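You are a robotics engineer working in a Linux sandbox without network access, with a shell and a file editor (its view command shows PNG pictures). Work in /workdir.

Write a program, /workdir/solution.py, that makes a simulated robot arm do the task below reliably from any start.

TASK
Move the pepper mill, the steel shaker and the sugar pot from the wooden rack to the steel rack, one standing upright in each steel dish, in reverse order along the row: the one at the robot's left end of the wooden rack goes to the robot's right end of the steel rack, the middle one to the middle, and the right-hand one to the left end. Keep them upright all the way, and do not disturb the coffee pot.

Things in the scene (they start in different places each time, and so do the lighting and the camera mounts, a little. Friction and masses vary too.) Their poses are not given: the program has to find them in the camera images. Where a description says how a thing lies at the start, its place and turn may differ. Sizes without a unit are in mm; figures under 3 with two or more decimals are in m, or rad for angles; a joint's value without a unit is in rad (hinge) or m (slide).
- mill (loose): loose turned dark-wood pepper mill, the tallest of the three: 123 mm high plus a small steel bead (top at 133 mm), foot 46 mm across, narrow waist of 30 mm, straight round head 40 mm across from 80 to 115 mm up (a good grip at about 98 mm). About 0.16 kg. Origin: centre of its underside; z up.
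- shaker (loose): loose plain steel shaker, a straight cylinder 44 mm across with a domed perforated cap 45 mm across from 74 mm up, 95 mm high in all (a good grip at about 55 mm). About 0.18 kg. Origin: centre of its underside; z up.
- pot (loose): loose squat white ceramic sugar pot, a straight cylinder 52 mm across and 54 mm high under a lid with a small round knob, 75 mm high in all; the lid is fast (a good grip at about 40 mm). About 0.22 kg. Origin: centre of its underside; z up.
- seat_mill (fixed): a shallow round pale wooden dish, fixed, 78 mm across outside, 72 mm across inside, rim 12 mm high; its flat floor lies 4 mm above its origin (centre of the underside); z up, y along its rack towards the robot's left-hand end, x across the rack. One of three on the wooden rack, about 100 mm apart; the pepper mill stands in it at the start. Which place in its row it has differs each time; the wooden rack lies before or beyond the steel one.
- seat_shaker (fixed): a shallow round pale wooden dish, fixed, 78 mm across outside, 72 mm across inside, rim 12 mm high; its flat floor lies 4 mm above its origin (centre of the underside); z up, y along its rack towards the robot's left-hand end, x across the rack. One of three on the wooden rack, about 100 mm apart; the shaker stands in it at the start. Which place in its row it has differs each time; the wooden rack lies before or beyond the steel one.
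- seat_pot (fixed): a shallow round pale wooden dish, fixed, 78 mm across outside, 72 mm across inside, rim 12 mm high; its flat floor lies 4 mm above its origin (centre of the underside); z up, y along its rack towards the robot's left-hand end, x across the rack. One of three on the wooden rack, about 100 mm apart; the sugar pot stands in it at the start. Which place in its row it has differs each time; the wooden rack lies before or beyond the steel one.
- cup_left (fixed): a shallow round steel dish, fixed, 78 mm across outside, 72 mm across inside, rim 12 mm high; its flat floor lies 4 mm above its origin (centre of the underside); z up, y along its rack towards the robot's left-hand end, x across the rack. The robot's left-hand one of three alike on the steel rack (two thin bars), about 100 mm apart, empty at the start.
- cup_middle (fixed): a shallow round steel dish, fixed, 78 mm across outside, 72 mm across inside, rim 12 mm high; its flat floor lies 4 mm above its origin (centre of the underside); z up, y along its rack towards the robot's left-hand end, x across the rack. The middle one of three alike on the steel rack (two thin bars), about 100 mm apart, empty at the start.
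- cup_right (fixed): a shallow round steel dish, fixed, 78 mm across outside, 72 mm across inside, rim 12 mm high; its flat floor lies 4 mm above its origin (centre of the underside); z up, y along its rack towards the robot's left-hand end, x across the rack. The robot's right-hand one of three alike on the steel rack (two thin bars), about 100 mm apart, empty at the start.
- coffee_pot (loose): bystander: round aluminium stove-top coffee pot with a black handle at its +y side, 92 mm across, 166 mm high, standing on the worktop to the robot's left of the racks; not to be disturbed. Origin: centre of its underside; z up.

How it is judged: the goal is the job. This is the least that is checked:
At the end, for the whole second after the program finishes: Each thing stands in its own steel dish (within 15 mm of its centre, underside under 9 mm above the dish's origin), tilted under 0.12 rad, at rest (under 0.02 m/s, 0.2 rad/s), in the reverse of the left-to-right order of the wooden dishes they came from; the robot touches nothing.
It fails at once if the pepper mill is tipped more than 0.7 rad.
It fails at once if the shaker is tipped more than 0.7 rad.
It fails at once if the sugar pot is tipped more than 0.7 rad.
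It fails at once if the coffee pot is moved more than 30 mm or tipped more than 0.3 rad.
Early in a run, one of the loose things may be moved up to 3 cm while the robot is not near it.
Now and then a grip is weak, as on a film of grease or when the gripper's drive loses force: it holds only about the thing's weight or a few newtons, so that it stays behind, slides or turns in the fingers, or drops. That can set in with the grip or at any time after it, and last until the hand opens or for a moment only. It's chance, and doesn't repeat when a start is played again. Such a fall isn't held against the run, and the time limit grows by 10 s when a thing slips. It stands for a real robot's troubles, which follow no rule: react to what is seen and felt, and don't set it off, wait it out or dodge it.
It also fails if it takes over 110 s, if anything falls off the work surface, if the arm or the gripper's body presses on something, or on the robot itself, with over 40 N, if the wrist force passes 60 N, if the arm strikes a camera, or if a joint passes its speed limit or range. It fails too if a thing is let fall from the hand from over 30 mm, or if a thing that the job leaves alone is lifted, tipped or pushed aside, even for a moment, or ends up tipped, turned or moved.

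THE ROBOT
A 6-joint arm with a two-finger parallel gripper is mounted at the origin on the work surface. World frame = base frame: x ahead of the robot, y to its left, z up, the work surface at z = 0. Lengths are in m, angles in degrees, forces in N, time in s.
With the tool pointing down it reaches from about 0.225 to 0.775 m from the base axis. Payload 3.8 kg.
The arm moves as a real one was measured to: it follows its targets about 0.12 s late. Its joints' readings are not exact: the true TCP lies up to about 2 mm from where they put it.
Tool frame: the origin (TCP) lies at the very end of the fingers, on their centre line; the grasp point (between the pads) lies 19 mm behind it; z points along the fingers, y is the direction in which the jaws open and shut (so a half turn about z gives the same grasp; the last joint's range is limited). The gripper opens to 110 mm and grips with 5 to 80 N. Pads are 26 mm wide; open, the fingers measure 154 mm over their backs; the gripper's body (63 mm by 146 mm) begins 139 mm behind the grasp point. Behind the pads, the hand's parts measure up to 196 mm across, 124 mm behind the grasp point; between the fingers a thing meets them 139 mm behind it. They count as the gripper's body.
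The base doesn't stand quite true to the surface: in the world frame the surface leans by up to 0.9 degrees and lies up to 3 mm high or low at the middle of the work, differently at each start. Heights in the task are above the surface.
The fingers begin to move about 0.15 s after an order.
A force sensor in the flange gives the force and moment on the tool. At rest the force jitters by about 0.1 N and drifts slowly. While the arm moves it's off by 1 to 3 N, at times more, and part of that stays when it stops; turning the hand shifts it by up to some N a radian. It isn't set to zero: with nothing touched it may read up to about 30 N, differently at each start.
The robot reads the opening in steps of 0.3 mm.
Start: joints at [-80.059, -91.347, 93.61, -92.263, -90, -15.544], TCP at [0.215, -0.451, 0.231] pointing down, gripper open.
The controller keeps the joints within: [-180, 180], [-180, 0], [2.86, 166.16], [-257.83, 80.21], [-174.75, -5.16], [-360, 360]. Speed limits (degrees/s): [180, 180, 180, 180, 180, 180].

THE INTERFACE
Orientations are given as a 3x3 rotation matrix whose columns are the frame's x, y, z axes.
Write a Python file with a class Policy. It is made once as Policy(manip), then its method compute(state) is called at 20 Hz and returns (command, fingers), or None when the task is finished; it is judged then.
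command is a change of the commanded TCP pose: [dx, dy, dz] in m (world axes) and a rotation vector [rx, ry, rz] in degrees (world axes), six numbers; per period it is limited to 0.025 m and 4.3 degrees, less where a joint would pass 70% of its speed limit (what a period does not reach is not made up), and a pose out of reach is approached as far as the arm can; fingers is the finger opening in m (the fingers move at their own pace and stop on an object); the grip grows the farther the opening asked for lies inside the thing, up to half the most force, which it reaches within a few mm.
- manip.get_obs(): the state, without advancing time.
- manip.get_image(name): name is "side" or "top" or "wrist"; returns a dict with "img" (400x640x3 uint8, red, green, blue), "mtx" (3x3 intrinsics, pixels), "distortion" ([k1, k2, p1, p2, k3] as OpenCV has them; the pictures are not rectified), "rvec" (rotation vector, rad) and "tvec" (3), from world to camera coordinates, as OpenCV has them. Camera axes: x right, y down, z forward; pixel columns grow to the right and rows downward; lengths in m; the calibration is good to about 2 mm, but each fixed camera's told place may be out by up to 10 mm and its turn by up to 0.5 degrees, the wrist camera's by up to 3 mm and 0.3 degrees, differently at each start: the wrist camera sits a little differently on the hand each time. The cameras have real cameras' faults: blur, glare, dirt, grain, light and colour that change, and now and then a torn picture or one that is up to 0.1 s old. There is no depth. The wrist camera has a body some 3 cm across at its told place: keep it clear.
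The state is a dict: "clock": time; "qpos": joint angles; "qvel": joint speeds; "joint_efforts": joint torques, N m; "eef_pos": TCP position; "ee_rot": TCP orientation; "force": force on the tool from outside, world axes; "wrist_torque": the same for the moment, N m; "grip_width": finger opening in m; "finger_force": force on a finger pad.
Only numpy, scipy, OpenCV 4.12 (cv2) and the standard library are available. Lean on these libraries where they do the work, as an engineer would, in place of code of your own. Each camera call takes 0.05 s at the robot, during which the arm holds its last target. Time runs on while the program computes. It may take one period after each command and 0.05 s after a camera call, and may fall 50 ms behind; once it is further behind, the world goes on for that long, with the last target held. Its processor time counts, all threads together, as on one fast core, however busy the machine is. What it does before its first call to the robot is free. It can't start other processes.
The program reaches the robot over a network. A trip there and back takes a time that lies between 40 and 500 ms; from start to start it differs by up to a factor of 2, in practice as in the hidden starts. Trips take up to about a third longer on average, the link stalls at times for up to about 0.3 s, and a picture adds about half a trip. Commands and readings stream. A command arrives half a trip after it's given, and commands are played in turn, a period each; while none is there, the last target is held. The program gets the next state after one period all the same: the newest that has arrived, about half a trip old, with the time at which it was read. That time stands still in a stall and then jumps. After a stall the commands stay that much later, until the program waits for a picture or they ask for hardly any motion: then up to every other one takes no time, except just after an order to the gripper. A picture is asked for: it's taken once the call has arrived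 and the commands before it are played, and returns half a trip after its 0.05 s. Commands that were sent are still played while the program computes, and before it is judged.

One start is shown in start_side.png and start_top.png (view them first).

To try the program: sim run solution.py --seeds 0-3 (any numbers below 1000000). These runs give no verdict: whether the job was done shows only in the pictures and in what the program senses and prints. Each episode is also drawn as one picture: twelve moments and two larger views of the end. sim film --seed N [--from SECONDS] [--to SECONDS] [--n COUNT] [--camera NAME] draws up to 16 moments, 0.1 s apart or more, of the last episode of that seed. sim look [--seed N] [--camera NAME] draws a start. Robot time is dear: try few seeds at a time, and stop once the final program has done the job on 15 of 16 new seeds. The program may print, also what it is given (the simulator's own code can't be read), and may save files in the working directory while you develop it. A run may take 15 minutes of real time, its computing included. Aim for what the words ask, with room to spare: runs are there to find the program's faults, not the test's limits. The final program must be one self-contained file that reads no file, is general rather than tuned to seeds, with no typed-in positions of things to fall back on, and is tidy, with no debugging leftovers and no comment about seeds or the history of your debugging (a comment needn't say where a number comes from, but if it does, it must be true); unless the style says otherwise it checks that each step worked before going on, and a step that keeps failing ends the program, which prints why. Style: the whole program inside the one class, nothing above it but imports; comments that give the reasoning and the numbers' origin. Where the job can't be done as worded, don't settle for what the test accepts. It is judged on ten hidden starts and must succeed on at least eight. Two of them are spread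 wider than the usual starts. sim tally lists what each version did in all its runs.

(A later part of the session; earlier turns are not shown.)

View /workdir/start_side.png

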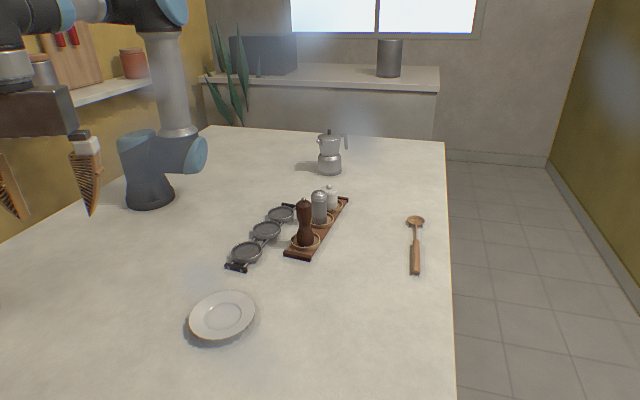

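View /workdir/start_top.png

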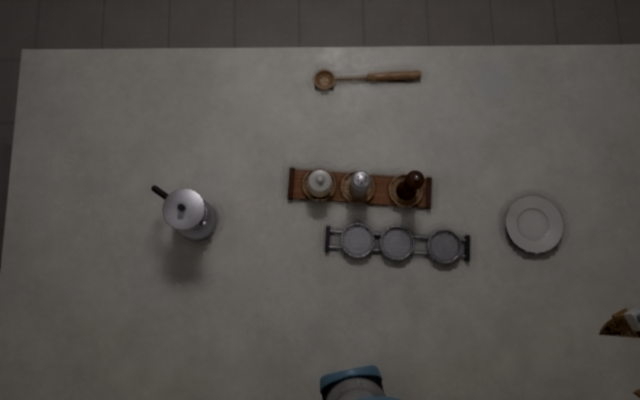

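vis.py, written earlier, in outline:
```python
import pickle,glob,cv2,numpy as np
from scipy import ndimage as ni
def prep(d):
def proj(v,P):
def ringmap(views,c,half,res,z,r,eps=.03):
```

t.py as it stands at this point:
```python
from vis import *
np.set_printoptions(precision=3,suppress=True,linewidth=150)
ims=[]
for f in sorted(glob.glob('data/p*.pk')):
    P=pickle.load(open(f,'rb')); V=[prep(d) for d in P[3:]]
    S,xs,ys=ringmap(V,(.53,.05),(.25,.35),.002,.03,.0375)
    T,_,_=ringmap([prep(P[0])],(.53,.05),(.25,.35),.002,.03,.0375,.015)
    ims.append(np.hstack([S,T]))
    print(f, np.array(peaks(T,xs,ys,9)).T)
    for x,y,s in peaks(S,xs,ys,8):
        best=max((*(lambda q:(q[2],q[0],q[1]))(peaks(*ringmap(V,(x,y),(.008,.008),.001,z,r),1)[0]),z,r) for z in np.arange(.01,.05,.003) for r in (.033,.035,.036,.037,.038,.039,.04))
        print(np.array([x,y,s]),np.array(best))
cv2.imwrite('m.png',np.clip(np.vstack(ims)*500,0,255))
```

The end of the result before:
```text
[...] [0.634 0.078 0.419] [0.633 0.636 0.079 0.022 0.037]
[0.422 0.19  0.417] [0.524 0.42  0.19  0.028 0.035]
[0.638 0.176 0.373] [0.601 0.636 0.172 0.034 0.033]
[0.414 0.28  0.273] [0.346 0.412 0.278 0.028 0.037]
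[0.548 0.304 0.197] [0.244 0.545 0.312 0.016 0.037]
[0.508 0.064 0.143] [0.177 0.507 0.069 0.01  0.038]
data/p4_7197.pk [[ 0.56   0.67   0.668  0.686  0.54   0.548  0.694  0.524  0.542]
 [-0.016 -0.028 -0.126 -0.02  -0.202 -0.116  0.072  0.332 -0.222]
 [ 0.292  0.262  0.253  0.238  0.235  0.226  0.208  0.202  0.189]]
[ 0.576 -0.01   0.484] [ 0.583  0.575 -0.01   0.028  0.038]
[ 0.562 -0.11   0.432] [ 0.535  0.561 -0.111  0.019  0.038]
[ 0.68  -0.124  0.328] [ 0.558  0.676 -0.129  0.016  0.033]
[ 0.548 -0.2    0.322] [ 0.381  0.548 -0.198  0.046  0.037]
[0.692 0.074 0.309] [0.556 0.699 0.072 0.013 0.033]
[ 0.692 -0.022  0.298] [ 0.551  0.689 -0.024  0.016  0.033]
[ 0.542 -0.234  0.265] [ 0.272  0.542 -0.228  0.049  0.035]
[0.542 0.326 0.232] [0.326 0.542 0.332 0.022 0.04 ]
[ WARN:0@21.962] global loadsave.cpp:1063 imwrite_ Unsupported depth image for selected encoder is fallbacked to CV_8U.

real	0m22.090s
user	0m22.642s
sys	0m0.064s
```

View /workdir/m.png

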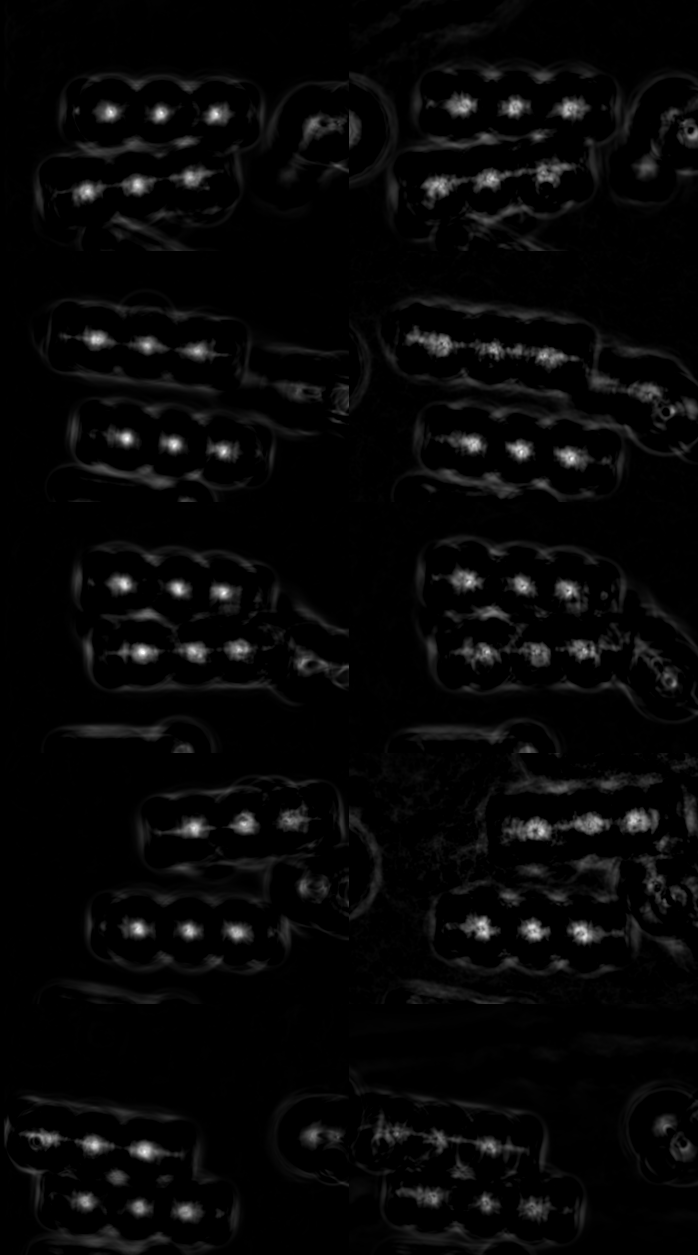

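```bash
cd /workdir; cat > t.py <<'E'
from vis import *
np.set_printoptions(precision=3,suppress=True,linewidth=150)
F=sorted(glob.glob('data/p*.pk'))
items={'pot':[(0,.663,-.125),(1,.454,-.104),(2,.578,.089),(3,.428,.09),(4,.575,-.01)],
'shaker':[(0,.65,-.024),(1,.478,.097),(2,.58,-.013),(3,.412,.278),(4,.561,-.111)],
'mill':[(0,.636,.082),(1,.466,-.005),(2,.575,.182),(3,.42,.19)],
'cof':[(0,.526,.336),(1,.56,.31),(2,.6,.316),(3,.545,.312),(4,.542,.332)]}
VV=[[prep(d) for d in pickle.load(open(f,'rb'))[3:]] for f in F]
rows=[]
for k,l in items.items():
    row=[]
    for i,x,y in l:
        zs=np.arange(.0,.19,.005); rs=np.arange(.004,.034,.001) if k!='cof' else np.arange(.024,.054,.001)
        h=.015 if k!='cof' else .03
        M=np.array([[ringmap(VV[i],(x,y),(h,h),.001 if k!='cof' else .002,z,r,.02)[0].max() for r in rs] for z in zs])
        print(k,i,[(round(a,3),round(b,3),round(c,2)) for a,b,c in np.array(peaks(M,zs,rs,4,5)).tolist()])
        row.append(cv2.resize(M[::-1],None,fx=7,fy=7,interpolation=0))
    while len(row)<5: row.append(row[0]*0)
    rows.append(np.hstack(row))
cv2.imwrite('m.png',np.clip(np.vstack(rows)*350,0,255).astype(np.uint8))
E
time python3 t.py
```

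View /workdir/m.png

```text
pot 0 [(0.07, 0.006, 0.58), (0.095, 0.005, 0.57), (0.125, 0.004, 0.57), (0.07, 0.025, 0.55)]
pot 1 [(0.08, 0.006, 0.65), (0.075, 0.024, 0.61), (0.145, 0.004, 0.54), (0.04, 0.033, 0.54)]
pot 2 [(0.075, 0.024, 0.75), (0.085, 0.004, 0.61), (0.08, 0.012, 0.54), (0.075, 0.018, 0.51)]
pot 3 [(0.09, 0.004, 0.71), (0.075, 0.025, 0.67), (0.035, 0.033, 0.55), (0.085, 0.012, 0.53)]
pot 4 [(0.07, 0.025, 0.66), (0.045, 0.029, 0.65), (0.085, 0.005, 0.58), (0.08, 0.012, 0.58)]
shaker 0 [(0.1, 0.005, 0.59), (0.105, 0.018, 0.55), (0.1, 0.023, 0.55), (0.02, 0.033, 0.51)]
shaker 1 [(0.105, 0.018, 0.58), (0.105, 0.009, 0.58), (0.025, 0.033, 0.44), (0.04, 0.026, 0.36)]
shaker 2 [(0.1, 0.007, 0.6), (0.11, 0.018, 0.55), (0.09, 0.022, 0.53), (0.035, 0.033, 0.51)]
shaker 3 [(0.105, 0.018, 0.5), (0.105, 0.004, 0.48), (0.09, 0.004, 0.46), (0.09, 0.023, 0.46)]
shaker 4 [(0.12, 0.007, 0.52), (0.16, 0.006, 0.52), (0.085, 0.007, 0.5), (0.075, 0.004, 0.5)]
mill 0 [(0.14, 0.005, 0.79), (0.125, 0.019, 0.68), (0.135, 0.013, 0.46), (0.02, 0.033, 0.45)]
mill 1 [(0.145, 0.004, 0.72), (0.125, 0.02, 0.55), (0.02, 0.033, 0.45), (0.115, 0.004, 0.45)]
mill 2 [(0.145, 0.004, 0.72), (0.13, 0.019, 0.6), (0.17, 0.004, 0.43), (0.025, 0.03, 0.42)]
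mill 3 [(0.145, 0.005, 0.74), (0.135, 0.019, 0.58), (0.03, 0.028, 0.51), (0.025, 0.024, 0.5)]
cof 0 [(0.015, 0.042, 0.38), (0.135, 0.044, 0.32), (0.155, 0.041, 0.31), (0.185, 0.038, 0.31)]
cof 1 [(0.15, 0.041, 0.38), (0.165, 0.039, 0.37), (0.12, 0.045, 0.37), (0.18, 0.037, 0.37)]
cof 2 [(0.005, 0.046, 0.43), (0.13, 0.042, 0.33), (0.145, 0.04, 0.33), (0.175, 0.037, 0.32)]
cof 3 [(0.16, 0.041, 0.36), (0.135, 0.044, 0.36), (0.18, 0.038, 0.35), (0.01, 0.049, 0.35)]
cof 4 [(0.0, 0.046, 0.44), (0.125, 0.045, 0.3), (0.165, 0.039, 0.3), (0.15, 0.041, 0.3)]

real	1m15.645s
user	1m16.181s
sys	0m0.048s
```

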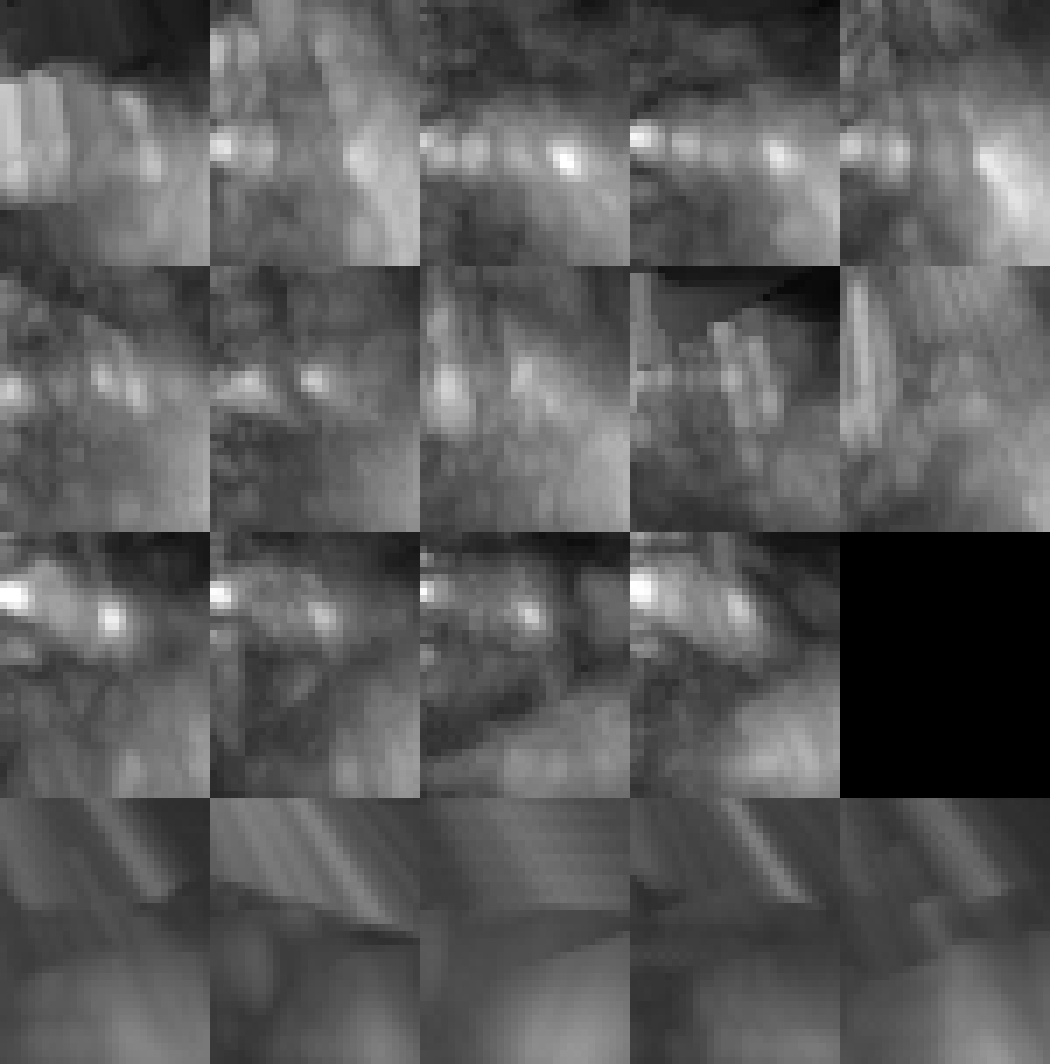

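```bash
cd /workdir; cat > solution.py <<'E'
import itertools
from types import SimpleNamespace

import cv2
import numpy as np
from scipy import ndimage
from scipy.spatial.transform import Rotation


class Policy:
    """Moves mill, shaker and sugar pot to the steel rack, in reverse order."""

    class Stop(Exception):
        """The job cannot go on; the message says why."""

    PERIOD = 0.05
    KINDS = {
        "mill": dict(radius=0.023, width=0.040, grip=0.098,
                     rings=((0.0193, 0.114, 0.65), (0.0048, 0.129, 0.35))),
        "shaker": dict(radius=0.0225, width=0.045, grip=0.055,
                       rings=((0.0225, 0.080, 0.5), (0.018, 0.091, 0.5))),
        "pot": dict(radius=0.026, width=0.052, grip=0.040,
                    rings=((0.025, 0.060, 0.7), (0.0055, 0.069, 0.3))),
    }
    DISH_RINGS = ((0.0375, 0.008, 1.0),)
    COFFEE_RINGS = ((0.046, 0.003, 0.4), (0.043, 0.140, 0.6))
    FLOOR = 0.014
    PAD = 0.019
    OPEN = 0.110
    HOVER = 0.195
    LIFT = 0.018
    DOWN = np.array([[0.0, 1, 0], [1, 0, 0], [0, 0, -1]])
    UP = np.array([0.0, 0, 1])

    def __init__(self, manip):
        self.manip = manip
        self.job = self.run()

    def compute(self, state):
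        self.state = state
        return next(self.job, None)

    # ------------------------------------------------------------------ the job

    def run(self):
        self.pos = np.array(self.state["eef_pos"], float)
        self.rot = np.array(self.state["ee_rot"], float)
        self.fingers = self.OPEN
        try:
            yield from self.survey()
            for thing in self.things:
                yield from self.deliver(thing)
            print("Done: each thing was seen standing in its steel dish.")
        except self.Stop as reason:
            print("Stopped:", reason)

    def survey(self):
        for attempt in range(2):
            views = []
            for k, y in enumerate(np.linspace(-0.13, 0.42, 6)[::-1 if attempt else 1]):
                x = 0.53 + 0.03 * (-1) ** (k + attempt)
                yield from self.move([(x, y, 0.27)], 0.45, self.DOWN)
                views.append((yield from self.look()))
            if self.read_scene(views):
                return
        raise self.Stop("two sweeps did not show both racks and the three things")

    def deliver(self, thing):
        for attempt in range(5):
            yield from self.locate(thing)
            error = thing.at - thing.cup
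            print(thing.name, "at", thing.at, "error", error, self.state["clock"])
            if np.hypot(*error[:2]) < 0.010 and error[2] < 0.007:
                return
            yield from self.transfer(thing)
        raise self.Stop(f"the {thing.name} could not be put in its dish")

    def locate(self, thing):
        self.fingers = self.OPEN
        views = []
        for dy in (0.07, 0.0) if self.pos[1] != thing.at[1] else (0, 0.07):
            yield from self.move([(*(thing.at[:2] + (0, dy)), self.HOVER)], 0.4, self.DOWN)
            views.append((yield from self.look()))
        at, score = self.fit(views, thing.rings, thing.at, 0.04, [thing.at[2]])
        free, s2 = self.fit(views, thing.rings, at, 0.008, thing.at[2] + np.arange(-0.016, 0.017, 0.002))
        print("locate", at, score, free, s2)
        if score < 0.3:
            raise self.Stop(f"the {thing.name} is not to be seen standing")
        thing.at = at

    def transfer(self, thing):
        rot, route = self.plan(thing)
        grasp = thing.at + (thing.grip - self.PAD) * self.UP
        self.fingers = thing.width + 0.028
        yield from self.move([(*grasp[:2], self.HOVER)], 0.3, rot)
        yield from self.move([grasp], 0.15, guard=self.force_guard(10))
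        yield from self.settle()
        self.fingers = thing.width - 0.008
        yield from self.wait(0.8)
        first = yield from self.look()
        print("grip", self.state["grip_width"], self.state["finger_force"])
        a, s = self.fit([first], thing.rings, thing.at, 0.008, [thing.at[2]])
        offset = a - self.pos
        print(" in hand", offset, s)
        rise = thing.cup[2] - thing.at[2]
        z = grasp[2] + max(rise, 0) + self.LIFT
        yield from self.move([(*grasp[:2], z)], 0.06)
        view = yield from self.look()
        a, s = self.fit([view], thing.rings, self.pos + offset, 0.012, [self.pos[2] + offset[2]])
        print(" lifted", a - self.pos - offset, s)
        end = thing.cup[:2] - offset[:2]
        yield from self.move([(*p, z) for p in (route, end)], 0.15)
        view = yield from self.look()
        a, s = self.fit([view], thing.rings, self.pos + offset, 0.012, [self.pos[2] + offset[2]])
        print(" carried", a - self.pos - offset, s)
        yield from self.move([(*end, grasp[2] + rise + 0.007)], 0.04, guard=self.force_guard(6))
        yield from self.settle()
        yield from self.move([(*end, grasp[2] + rise - 0.008)], 0.007, guard=self.force_guard(3))
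        print(" touch", self.state["eef_pos"][2] - grasp[2] - rise, self.state["eef_pos"][2] - grasp[2], self.pos[2] - self.state["eef_pos"][2])
        yield from self.wait(0.4)
        self.fingers = thing.width + 0.028
        yield from self.wait(0.6)
        yield from self.move([(*end, self.HOVER)], 0.25)
        thing.at = thing.cup.copy()

    # ----------------------------------------------------------------- planning

    def clearance(self, thing, points, rot, opening):
        gap = np.full(points.shape[:-1], np.inf)
        obstacles = [(t.at, t.radius, 0.028, 0.013) for t in self.things if t is not thing]
        obstacles.append((self.coffee, 0.050, 0.043, 0.032))
        for at, radius, back, half in obstacles:
            d = np.abs((at[:2] - points) @ rot[:2, :2])
            box = np.linalg.norm(np.maximum(d - (half, opening / 2 + back), 0), axis=-1)
            gap = np.minimum(gap, np.minimum(box, np.linalg.norm(d, axis=-1) - thing.radius) - radius)
        return gap

    def plan(self, thing):
        a, b = thing.at[:2], thing.cup[:2]
        rot = self.DOWN
        grid = np.arange(-0.2, 0.201, 0.01)
        via = (a + b) / 2 + np.stack(np.meshgrid(grid, grid), -1).reshape(-1, 1, 2)
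        t = np.linspace(0, 1, 20)[:, None]
        paths = np.concatenate([a + t * (via - a), via + t * (b - via)], 1)
        gap = self.clearance(thing, paths, rot, thing.width).min(1)
        length = np.linalg.norm(np.diff(paths, axis=1), axis=2).sum(1)
        best = np.argmin(length - 10 * np.minimum(gap, 0.025))
        print("plan", via[best, 0], gap[best], length[best], self.clearance(thing, np.array([a, b]), rot, thing.width + 0.028))
        return rot, via[best, 0]

    # ------------------------------------------------------------------- motion

    def wait(self, seconds):
        for _ in range(round(seconds / self.PERIOD)):
            yield np.zeros(6), self.fingers

    def settle(self):
        for _ in range(40):
            yield from self.wait(self.PERIOD)
            if np.linalg.norm(self.state["eef_pos"] - self.pos) < 0.0005 and np.abs(self.state["qvel"]).max() < 1.0:
                return

    def force_guard(self, limit):
        rest = np.array(self.state["force"])
        return lambda: np.linalg.norm(self.state["force"] - rest) > limit

    def move(self, points, speed, rot=None, guard=None):
        points = np.vstack([self.pos, *points])
        turn = Rotation.from_matrix((self.rot if rot is None else rot) @ self.rot.T).as_rotvec(degrees=True)
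        along = np.r_[0, np.cumsum(np.linalg.norm(np.diff(points, axis=0), axis=1) + 1e-9)]
        count = int(max(along[-1] / (speed * self.PERIOD), np.linalg.norm(turn) / 3)) + 1
        marks = np.linspace(0, along[-1], count + 1)
        path = np.column_stack([np.interp(marks, along, c) for c in points.T])
        steps = np.hstack([np.diff(path, axis=0), np.tile(turn / count, (count, 1))])
        ramp = np.hanning(4 + int(min(speed * 25, 7)))[1:-1]
        for step in np.column_stack([np.convolve(c, ramp / ramp.sum()) for c in steps.T]):
            if guard and guard():
                return False
            self.pos = self.pos + step[:3]
            self.rot = Rotation.from_rotvec(step[3:], degrees=True).as_matrix() @ self.rot
            yield step, self.fingers
        return True

    # ------------------------------------------------------------------- vision

    def look(self):
        yield from self.settle()
        picture = self.manip.get_image("wrist")
        self.state = self.manip.get_obs()
        return self.prepare(picture, self.state)

    def prepare(self, picture, state):
        image = cv2.GaussianBlur(picture["img"].astype(np.float32), (0, 0), 0.6)
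        view = SimpleNamespace(
            log=np.log(image + float(0.15 * np.median(image[::4, ::4]) + 2)),
            rot=cv2.Rodrigues(np.array(picture["rvec"], float))[0], shift=np.ravel(picture["tvec"]),
            mtx=np.array(picture["mtx"]), lens=np.ravel(picture["distortion"]),
            mask=np.zeros(image.shape[:2], np.float32))
        view.mask[2:360, 2:-2] = 1
        for side in (-1, 1):
            for part in (((-0.002, 0.003), (0.005, 0.003), (-0.002, -0.123), (0.042, -0.123)),
                         ((0.0, -0.120), (0.075, -0.120), (0.0, -0.150), (0.075, -0.150))):
                corners = np.array([(x, side * (state["grip_width"] / 2 + y), z)
                                    for y, z in part for x in (-0.015, 0.015)])
                pixels = np.column_stack(self.project(view, state["eef_pos"] + corners @ np.transpose(state["ee_rot"])))
                cv2.fillConvexPoly(view.mask, cv2.convexHull(pixels.astype(np.int32)), 0)
        return view

    @staticmethod
    def project(view, points):
        local = (points @ view.rot.T + view.shift).astype(np.float32)
        x, y = local[..., 0] / local[..., 2], local[..., 1] / local[..., 2]
        r2 = x * x + y * y
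        k1, k2, _, _, k3 = view.lens.tolist()
        bend = 1 + r2 * (k1 + r2 * (k2 + r2 * k3))
        (fx, _, cx), (_, fy, cy), _ = view.mtx.tolist()
        return fx * x * bend + cx, fy * y * bend + cy

    def ring_map(self, views, centre, cells, cell, radius, z):
        pad = int(radius / cell) + 3
        xs, ys = (centre[k] + cell * np.arange(-cells[k] - pad, cells[k] + pad + 1) for k in (0, 1))
        plane = np.stack(np.broadcast_arrays(xs[:, None], ys, z), -1)
        cos2, sin2, seen = np.zeros((3, len(xs), len(ys)), np.float32)
        for view in views:
            u, v = self.project(view, plane)
            mask = cv2.remap(view.mask, u, v, cv2.INTER_LINEAR)
            if not mask.any():
                continue
            flat = cv2.remap(view.log, u, v, cv2.INTER_LINEAR, borderMode=cv2.BORDER_REPLICATE)
            gx, gy = (cv2.Sobel(flat, -1, 1 - k, k, scale=0.001 / cell / 8) for k in (1, 0))
            xx, yy, xy = (np.einsum("ijk,ijk->ij", p, q) / 3 for p, q in ((gx, gx), (gy, gy), (gx, gy)))
            weight = mask / (xx + yy + 0.025 ** 2)
            cos2 += (xx - yy) * weight
            sin2 += 2 * xy * weight
            seen += mask
        i, j = np.mgrid[-pad:pad + 1, -pad:pad + 1]
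        ring = np.exp(-0.5 * ((np.hypot(i, j) - radius / cell) / 0.7) ** 2)
        ring /= ring.sum()
        angle = 2 * np.arctan2(j, i)
        score = cv2.filter2D(cos2, -1, ring * np.cos(angle)) + cv2.filter2D(sin2, -1, ring * np.sin(angle))
        return (score / (cv2.filter2D(seen, -1, ring) + 0.3))[pad:-pad, pad:-pad]

    def score_map(self, views, rings, centre, reach, cell, z):
        cells = np.round(np.broadcast_to(reach, 2) / cell).astype(int)
        score = sum(weight * self.ring_map(views, centre, cells, cell, radius, z + height)
                    for radius, height, weight in rings)
        return score, centre[:2] + cell * (np.moveaxis(np.indices(score.shape), 0, -1) - cells)

    def fit(self, views, rings, centre, reach, heights, cell=0.001):
        best = None
        for z in heights:
            score, xy = self.score_map(views, rings, np.asarray(centre), reach, cell, z)
            peak = np.unravel_index(score.argmax(), score.shape)
            if best is None or score[peak] > best[1]:
                near = np.linalg.norm(xy - xy[peak], axis=-1) < 2.5 * cell
                weight = near * np.maximum(score - score[peak] + 0.05, 0)
                best = np.r_[np.tensordot(weight, xy, 2) / weight.sum(), z], float(score[peak])
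        return best

    def colour(self, views, at, radius):
        angle = np.linspace(0, 2 * np.pi, 36, endpoint=False)
        points = (at + radius * np.column_stack([np.cos(angle), np.sin(angle), 0 * angle]))[None]
        samples = []
        for view in views:
            u, v = self.project(view, points)
            samples.append(cv2.remap(view.log, u, v, cv2.INTER_LINEAR)[cv2.remap(view.mask, u, v, cv2.INTER_LINEAR) > 0.9]
                           - np.median(view.log[:200:5, ::5], axis=(0, 1)))
        return np.median(np.vstack(samples), axis=0)

    def read_scene(self, views):
        score, xy = self.score_map(views, self.DISH_RINGS, np.array([0.53, 0.07]), (0.25, 0.42), 0.002, self.FLOOR)
        peak = (score == ndimage.maximum_filter(score, 21)) & (score > 0.2)
        found = sorted(zip(score[peak], xy[peak]), key=lambda f: -f[0])[:16]
        rows = []
        for trio in itertools.combinations(sorted(found, key=lambda f: -f[1][1]), 3):
            a, b, c = (f[1] for f in trio)
            spans = np.linalg.norm([b - a, c - b], axis=1)
            bend = abs(np.linalg.det([b - a, c - a])) / spans.sum()
            if spans.min() > 0.075 and spans.max() < 0.135 and bend < 0.012 and abs(a[0] - c[0]) < a[1] - c[1]:
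                rows.append((sum(f[0] for f in trio), np.array([a, b, c])))
        pairs = [(s + t, p, q) for (s, p), (t, q) in itertools.combinations(rows, 2)
                 if np.linalg.norm(p[:, None] - q, axis=2).min() > 0.07]
        if not pairs:
            return False
        dishes = np.vstack(max(pairs, key=lambda p: p[0])[1:])
        fits = [self.fit(views, self.DISH_RINGS, d, 0.008, self.FLOOR + np.arange(-0.008, 0.009, 0.002)) for d in dishes]
        dishes = np.array([f[0] for f in fits])
        print("dishes", dishes, [f[1] for f in fits])
        level = np.mean(dishes[:, 2])
        dishes = np.array([self.fit(views, self.DISH_RINGS, d, 0.006, [level])[0] for d in dishes])
        tint = np.array([self.colour(views, d + 0.008 * self.UP, 0.035) @ (1, 0, -1) for d in dishes]).reshape(2, 3)
        cups, seats = dishes.reshape(2, 3, 3)[np.argsort(tint.mean(1))]
        fits = {name: [self.fit(views, kind["rings"], seat, 0.02, [seat[2]]) for seat in seats]
                for name, kind in self.KINDS.items()}
        print("tint", tint, {n: [round(g[1], 2) for g in f] for n, f in fits.items()})
        names = max(itertools.permutations(self.KINDS), key=lambda p: sum(fits[n][k][1] for k, n in enumerate(p)))
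        self.things = [SimpleNamespace(name=n, at=fits[n][k][0], cup=cups[2 - k], **self.KINDS[n])
                       for k, n in enumerate(names)]
        score, xy = self.score_map(views, self.COFFEE_RINGS, dishes.mean(0) + (0, 0.27, 0), (0.25, 0.2), 0.002, level - self.FLOOR)
        score[np.linalg.norm(xy[:, :, None] - dishes[:, :2], axis=-1).min(-1) < 0.08] = 0
        self.coffee = xy[np.unravel_index(score.argmax(), score.shape)]
        print(names, "coffee", self.coffee, score.max())
        return True
E
cat > devtail.py <<'E'


import pickle, time, sys, os
_Base = Policy
class Policy(_Base):
    def __init__(s, manip):
        np.set_printoptions(precision=4, suppress=True, linewidth=160)
        super().__init__(manip); s._log=[]; s._pics=[]
    def prepare(s, picture, state):
        s._pics.append((picture, state, s.job.gi_frame is not None and sys._getframe(2).f_code.co_name))
        return super().prepare(picture, state)
    def compute(s, st):
        try: r = super().compute(st)
        except Exception:
            import traceback; print(traceback.format_exc()); r=None
        s._log.append(np.r_[st['clock'], st['eef_pos'], st['force'], st['wrist_torque'], st['grip_width'], st['finger_force'], s.pos, s.fingers])
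        if len(s._log)==1: s._id='r%03d_%d'%(len(os.listdir('data')),abs(st['force'][0])*1e3)
        if r is None or len(s._log)%400==0:
            pickle.dump((np.array(s._log), s._pics), open(f'data/{s._id}.pk','wb'))
        if r is None: print('log', s._id)
        return r
E
cat > go.sh <<'E'
cat solution.py devtail.py > dev.py; sim run dev.py --seeds $1
E
sh go.sh 3
```

```text
seed 3: ran (62.13 s, 1.17 s of it while the program computed)
  peaks (forces smoothed over 0.04 s; joint_speed as a share of its limit): {'wrist_N': 32.32, 'joint_speed': 0.42}
  printed:
    dishes [[ 0.5742  0.181   0.018 ]
     [ 0.5782  0.0919  0.014 ]
     [ 0.5806 -0.0131  0.012 ]
     [ 0.4595  0.1534  0.012 ]
     [ 0.4504  0.0613  0.01  ]
     [ 0.4391 -0.0492  0.008 ]] [0.5755759477615356, 0.5527520179748535, 0.6616198420524597, 0.7191357612609863, 0.7422308325767517, 0.7404468059539795]
    tint [[ 0.3856  0.284   0.3316]
     [-0.0357 -0.0426 -0.0259]] {'mill': [0.62, 0.18, 0.26], 'shaker': [0.3, 0.37, 0.58], 'pot': [0.23, 0.62, 0.29]}
    ('mill', 'pot', 'shaker') coffee [0.604  0.3291] 0.4063306
    locate [0.5724 0.183  0.0123] 0.6717308759689331 [0.5725 0.1827 0.0143] 0.6787707805633545
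    mill at [0.5724 0.183  0.0123] error [0.1323 0.2323 0.    ] 12.8833
    plan [0.4862 0.1469] 0.02823938489392581 0.2948916745380215 [0.0412 0.0612]
    grip 0.037113 39.989729601429644
     in hand [-0.0003 -0.0004 -0.079 ] 0.4433000683784485
     lifted [0.     0.0001 0.    ] 0.48266714811325073
     carried [0.0001 0.0002 0.    ] 0.4744270443916321
     touch -0.00287573519823027 -0.00287573519823027 -0.0021591485226999246
    locate [ 0.4405 -0.0497  0.0123] 0.7154026627540588 [ 0.4404 -0.0494  0.0103] 0.7289499044418335
    mill at [ 0.4405 -0.0497  0.0123] error [ 0.0005 -0.0004  0.    ] 27.05
    locate [0.5805 0.0922 0.0123] 0.7187758684158325 [0.5804 0.0921 0.0123] 0.718824028968811
    pot at [0.5805 0.0922 0.0123] error [0.1297 0.0313 0.    ] 30.2167
    plan [0.5157 0.0765] 0.05498430158720991 0.13336888293973898 [0.0574 0.0621]
    grip 0.049128 39.97622854311885
     in hand [ 0.0007 -0.0019 -0.021 ] 0.3678176999092102
     lifted [ 0.     -0.0005  0.    ] 0.32733625173568726
     carried [-0.0001 -0.0007  0.    ] 0.289408802986145
     touch -0.002075356945663895 -0.002075356945663895 -0.002261852356661695
    locate [0.4524 0.0623 0.0123] 0.7084490656852722 [0.4522 0.0624 0.0103] 0.7197749018669128
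    pot at [0.4524 0.0623 0.0123] error [0.0015 0.0014 0.    ] 43.8583
    locate [ 0.5822 -0.0152  0.0123] 0.5551386475563049 [ 0.5822 -0.0148  0.0103] 0.564251184463501
    shaker at [ 0.5822 -0.0152  0.0123] error [ 0.1227 -0.1684  0.    ] 46.75
    plan [0.5509 0.109 ] 0.02531211275525957 0.2296172261849792 [0.0572 0.0427]
    grip 0.041117999999999995 40.523482508274355
     in hand [-0.0006 -0.0001 -0.036 ] 0.37445777654647827
     lifted [-0.0004 -0.0002  0.    ] 0.3093944191932678
     carried [-0.0009  0.0001  0.    ] 0.2868630290031433
     touch -0.001096026039885352 -0.001096026039885352 -0.0021946716345332823
    locate [0.4602 0.1534 0.0123] 0.451078325510025 [0.4602 0.1536 0.0103] 0.4608439803123474
    shaker at [0.4602 0.1534 0.0123] error [0.0007 0.0002 0.    ] 60.6417
    Done: each thing was seen standing in its steel dish.
    log r005_3635
seed 3 drawn, picture: /workdir/pics/film_7_3.png
1 run
```

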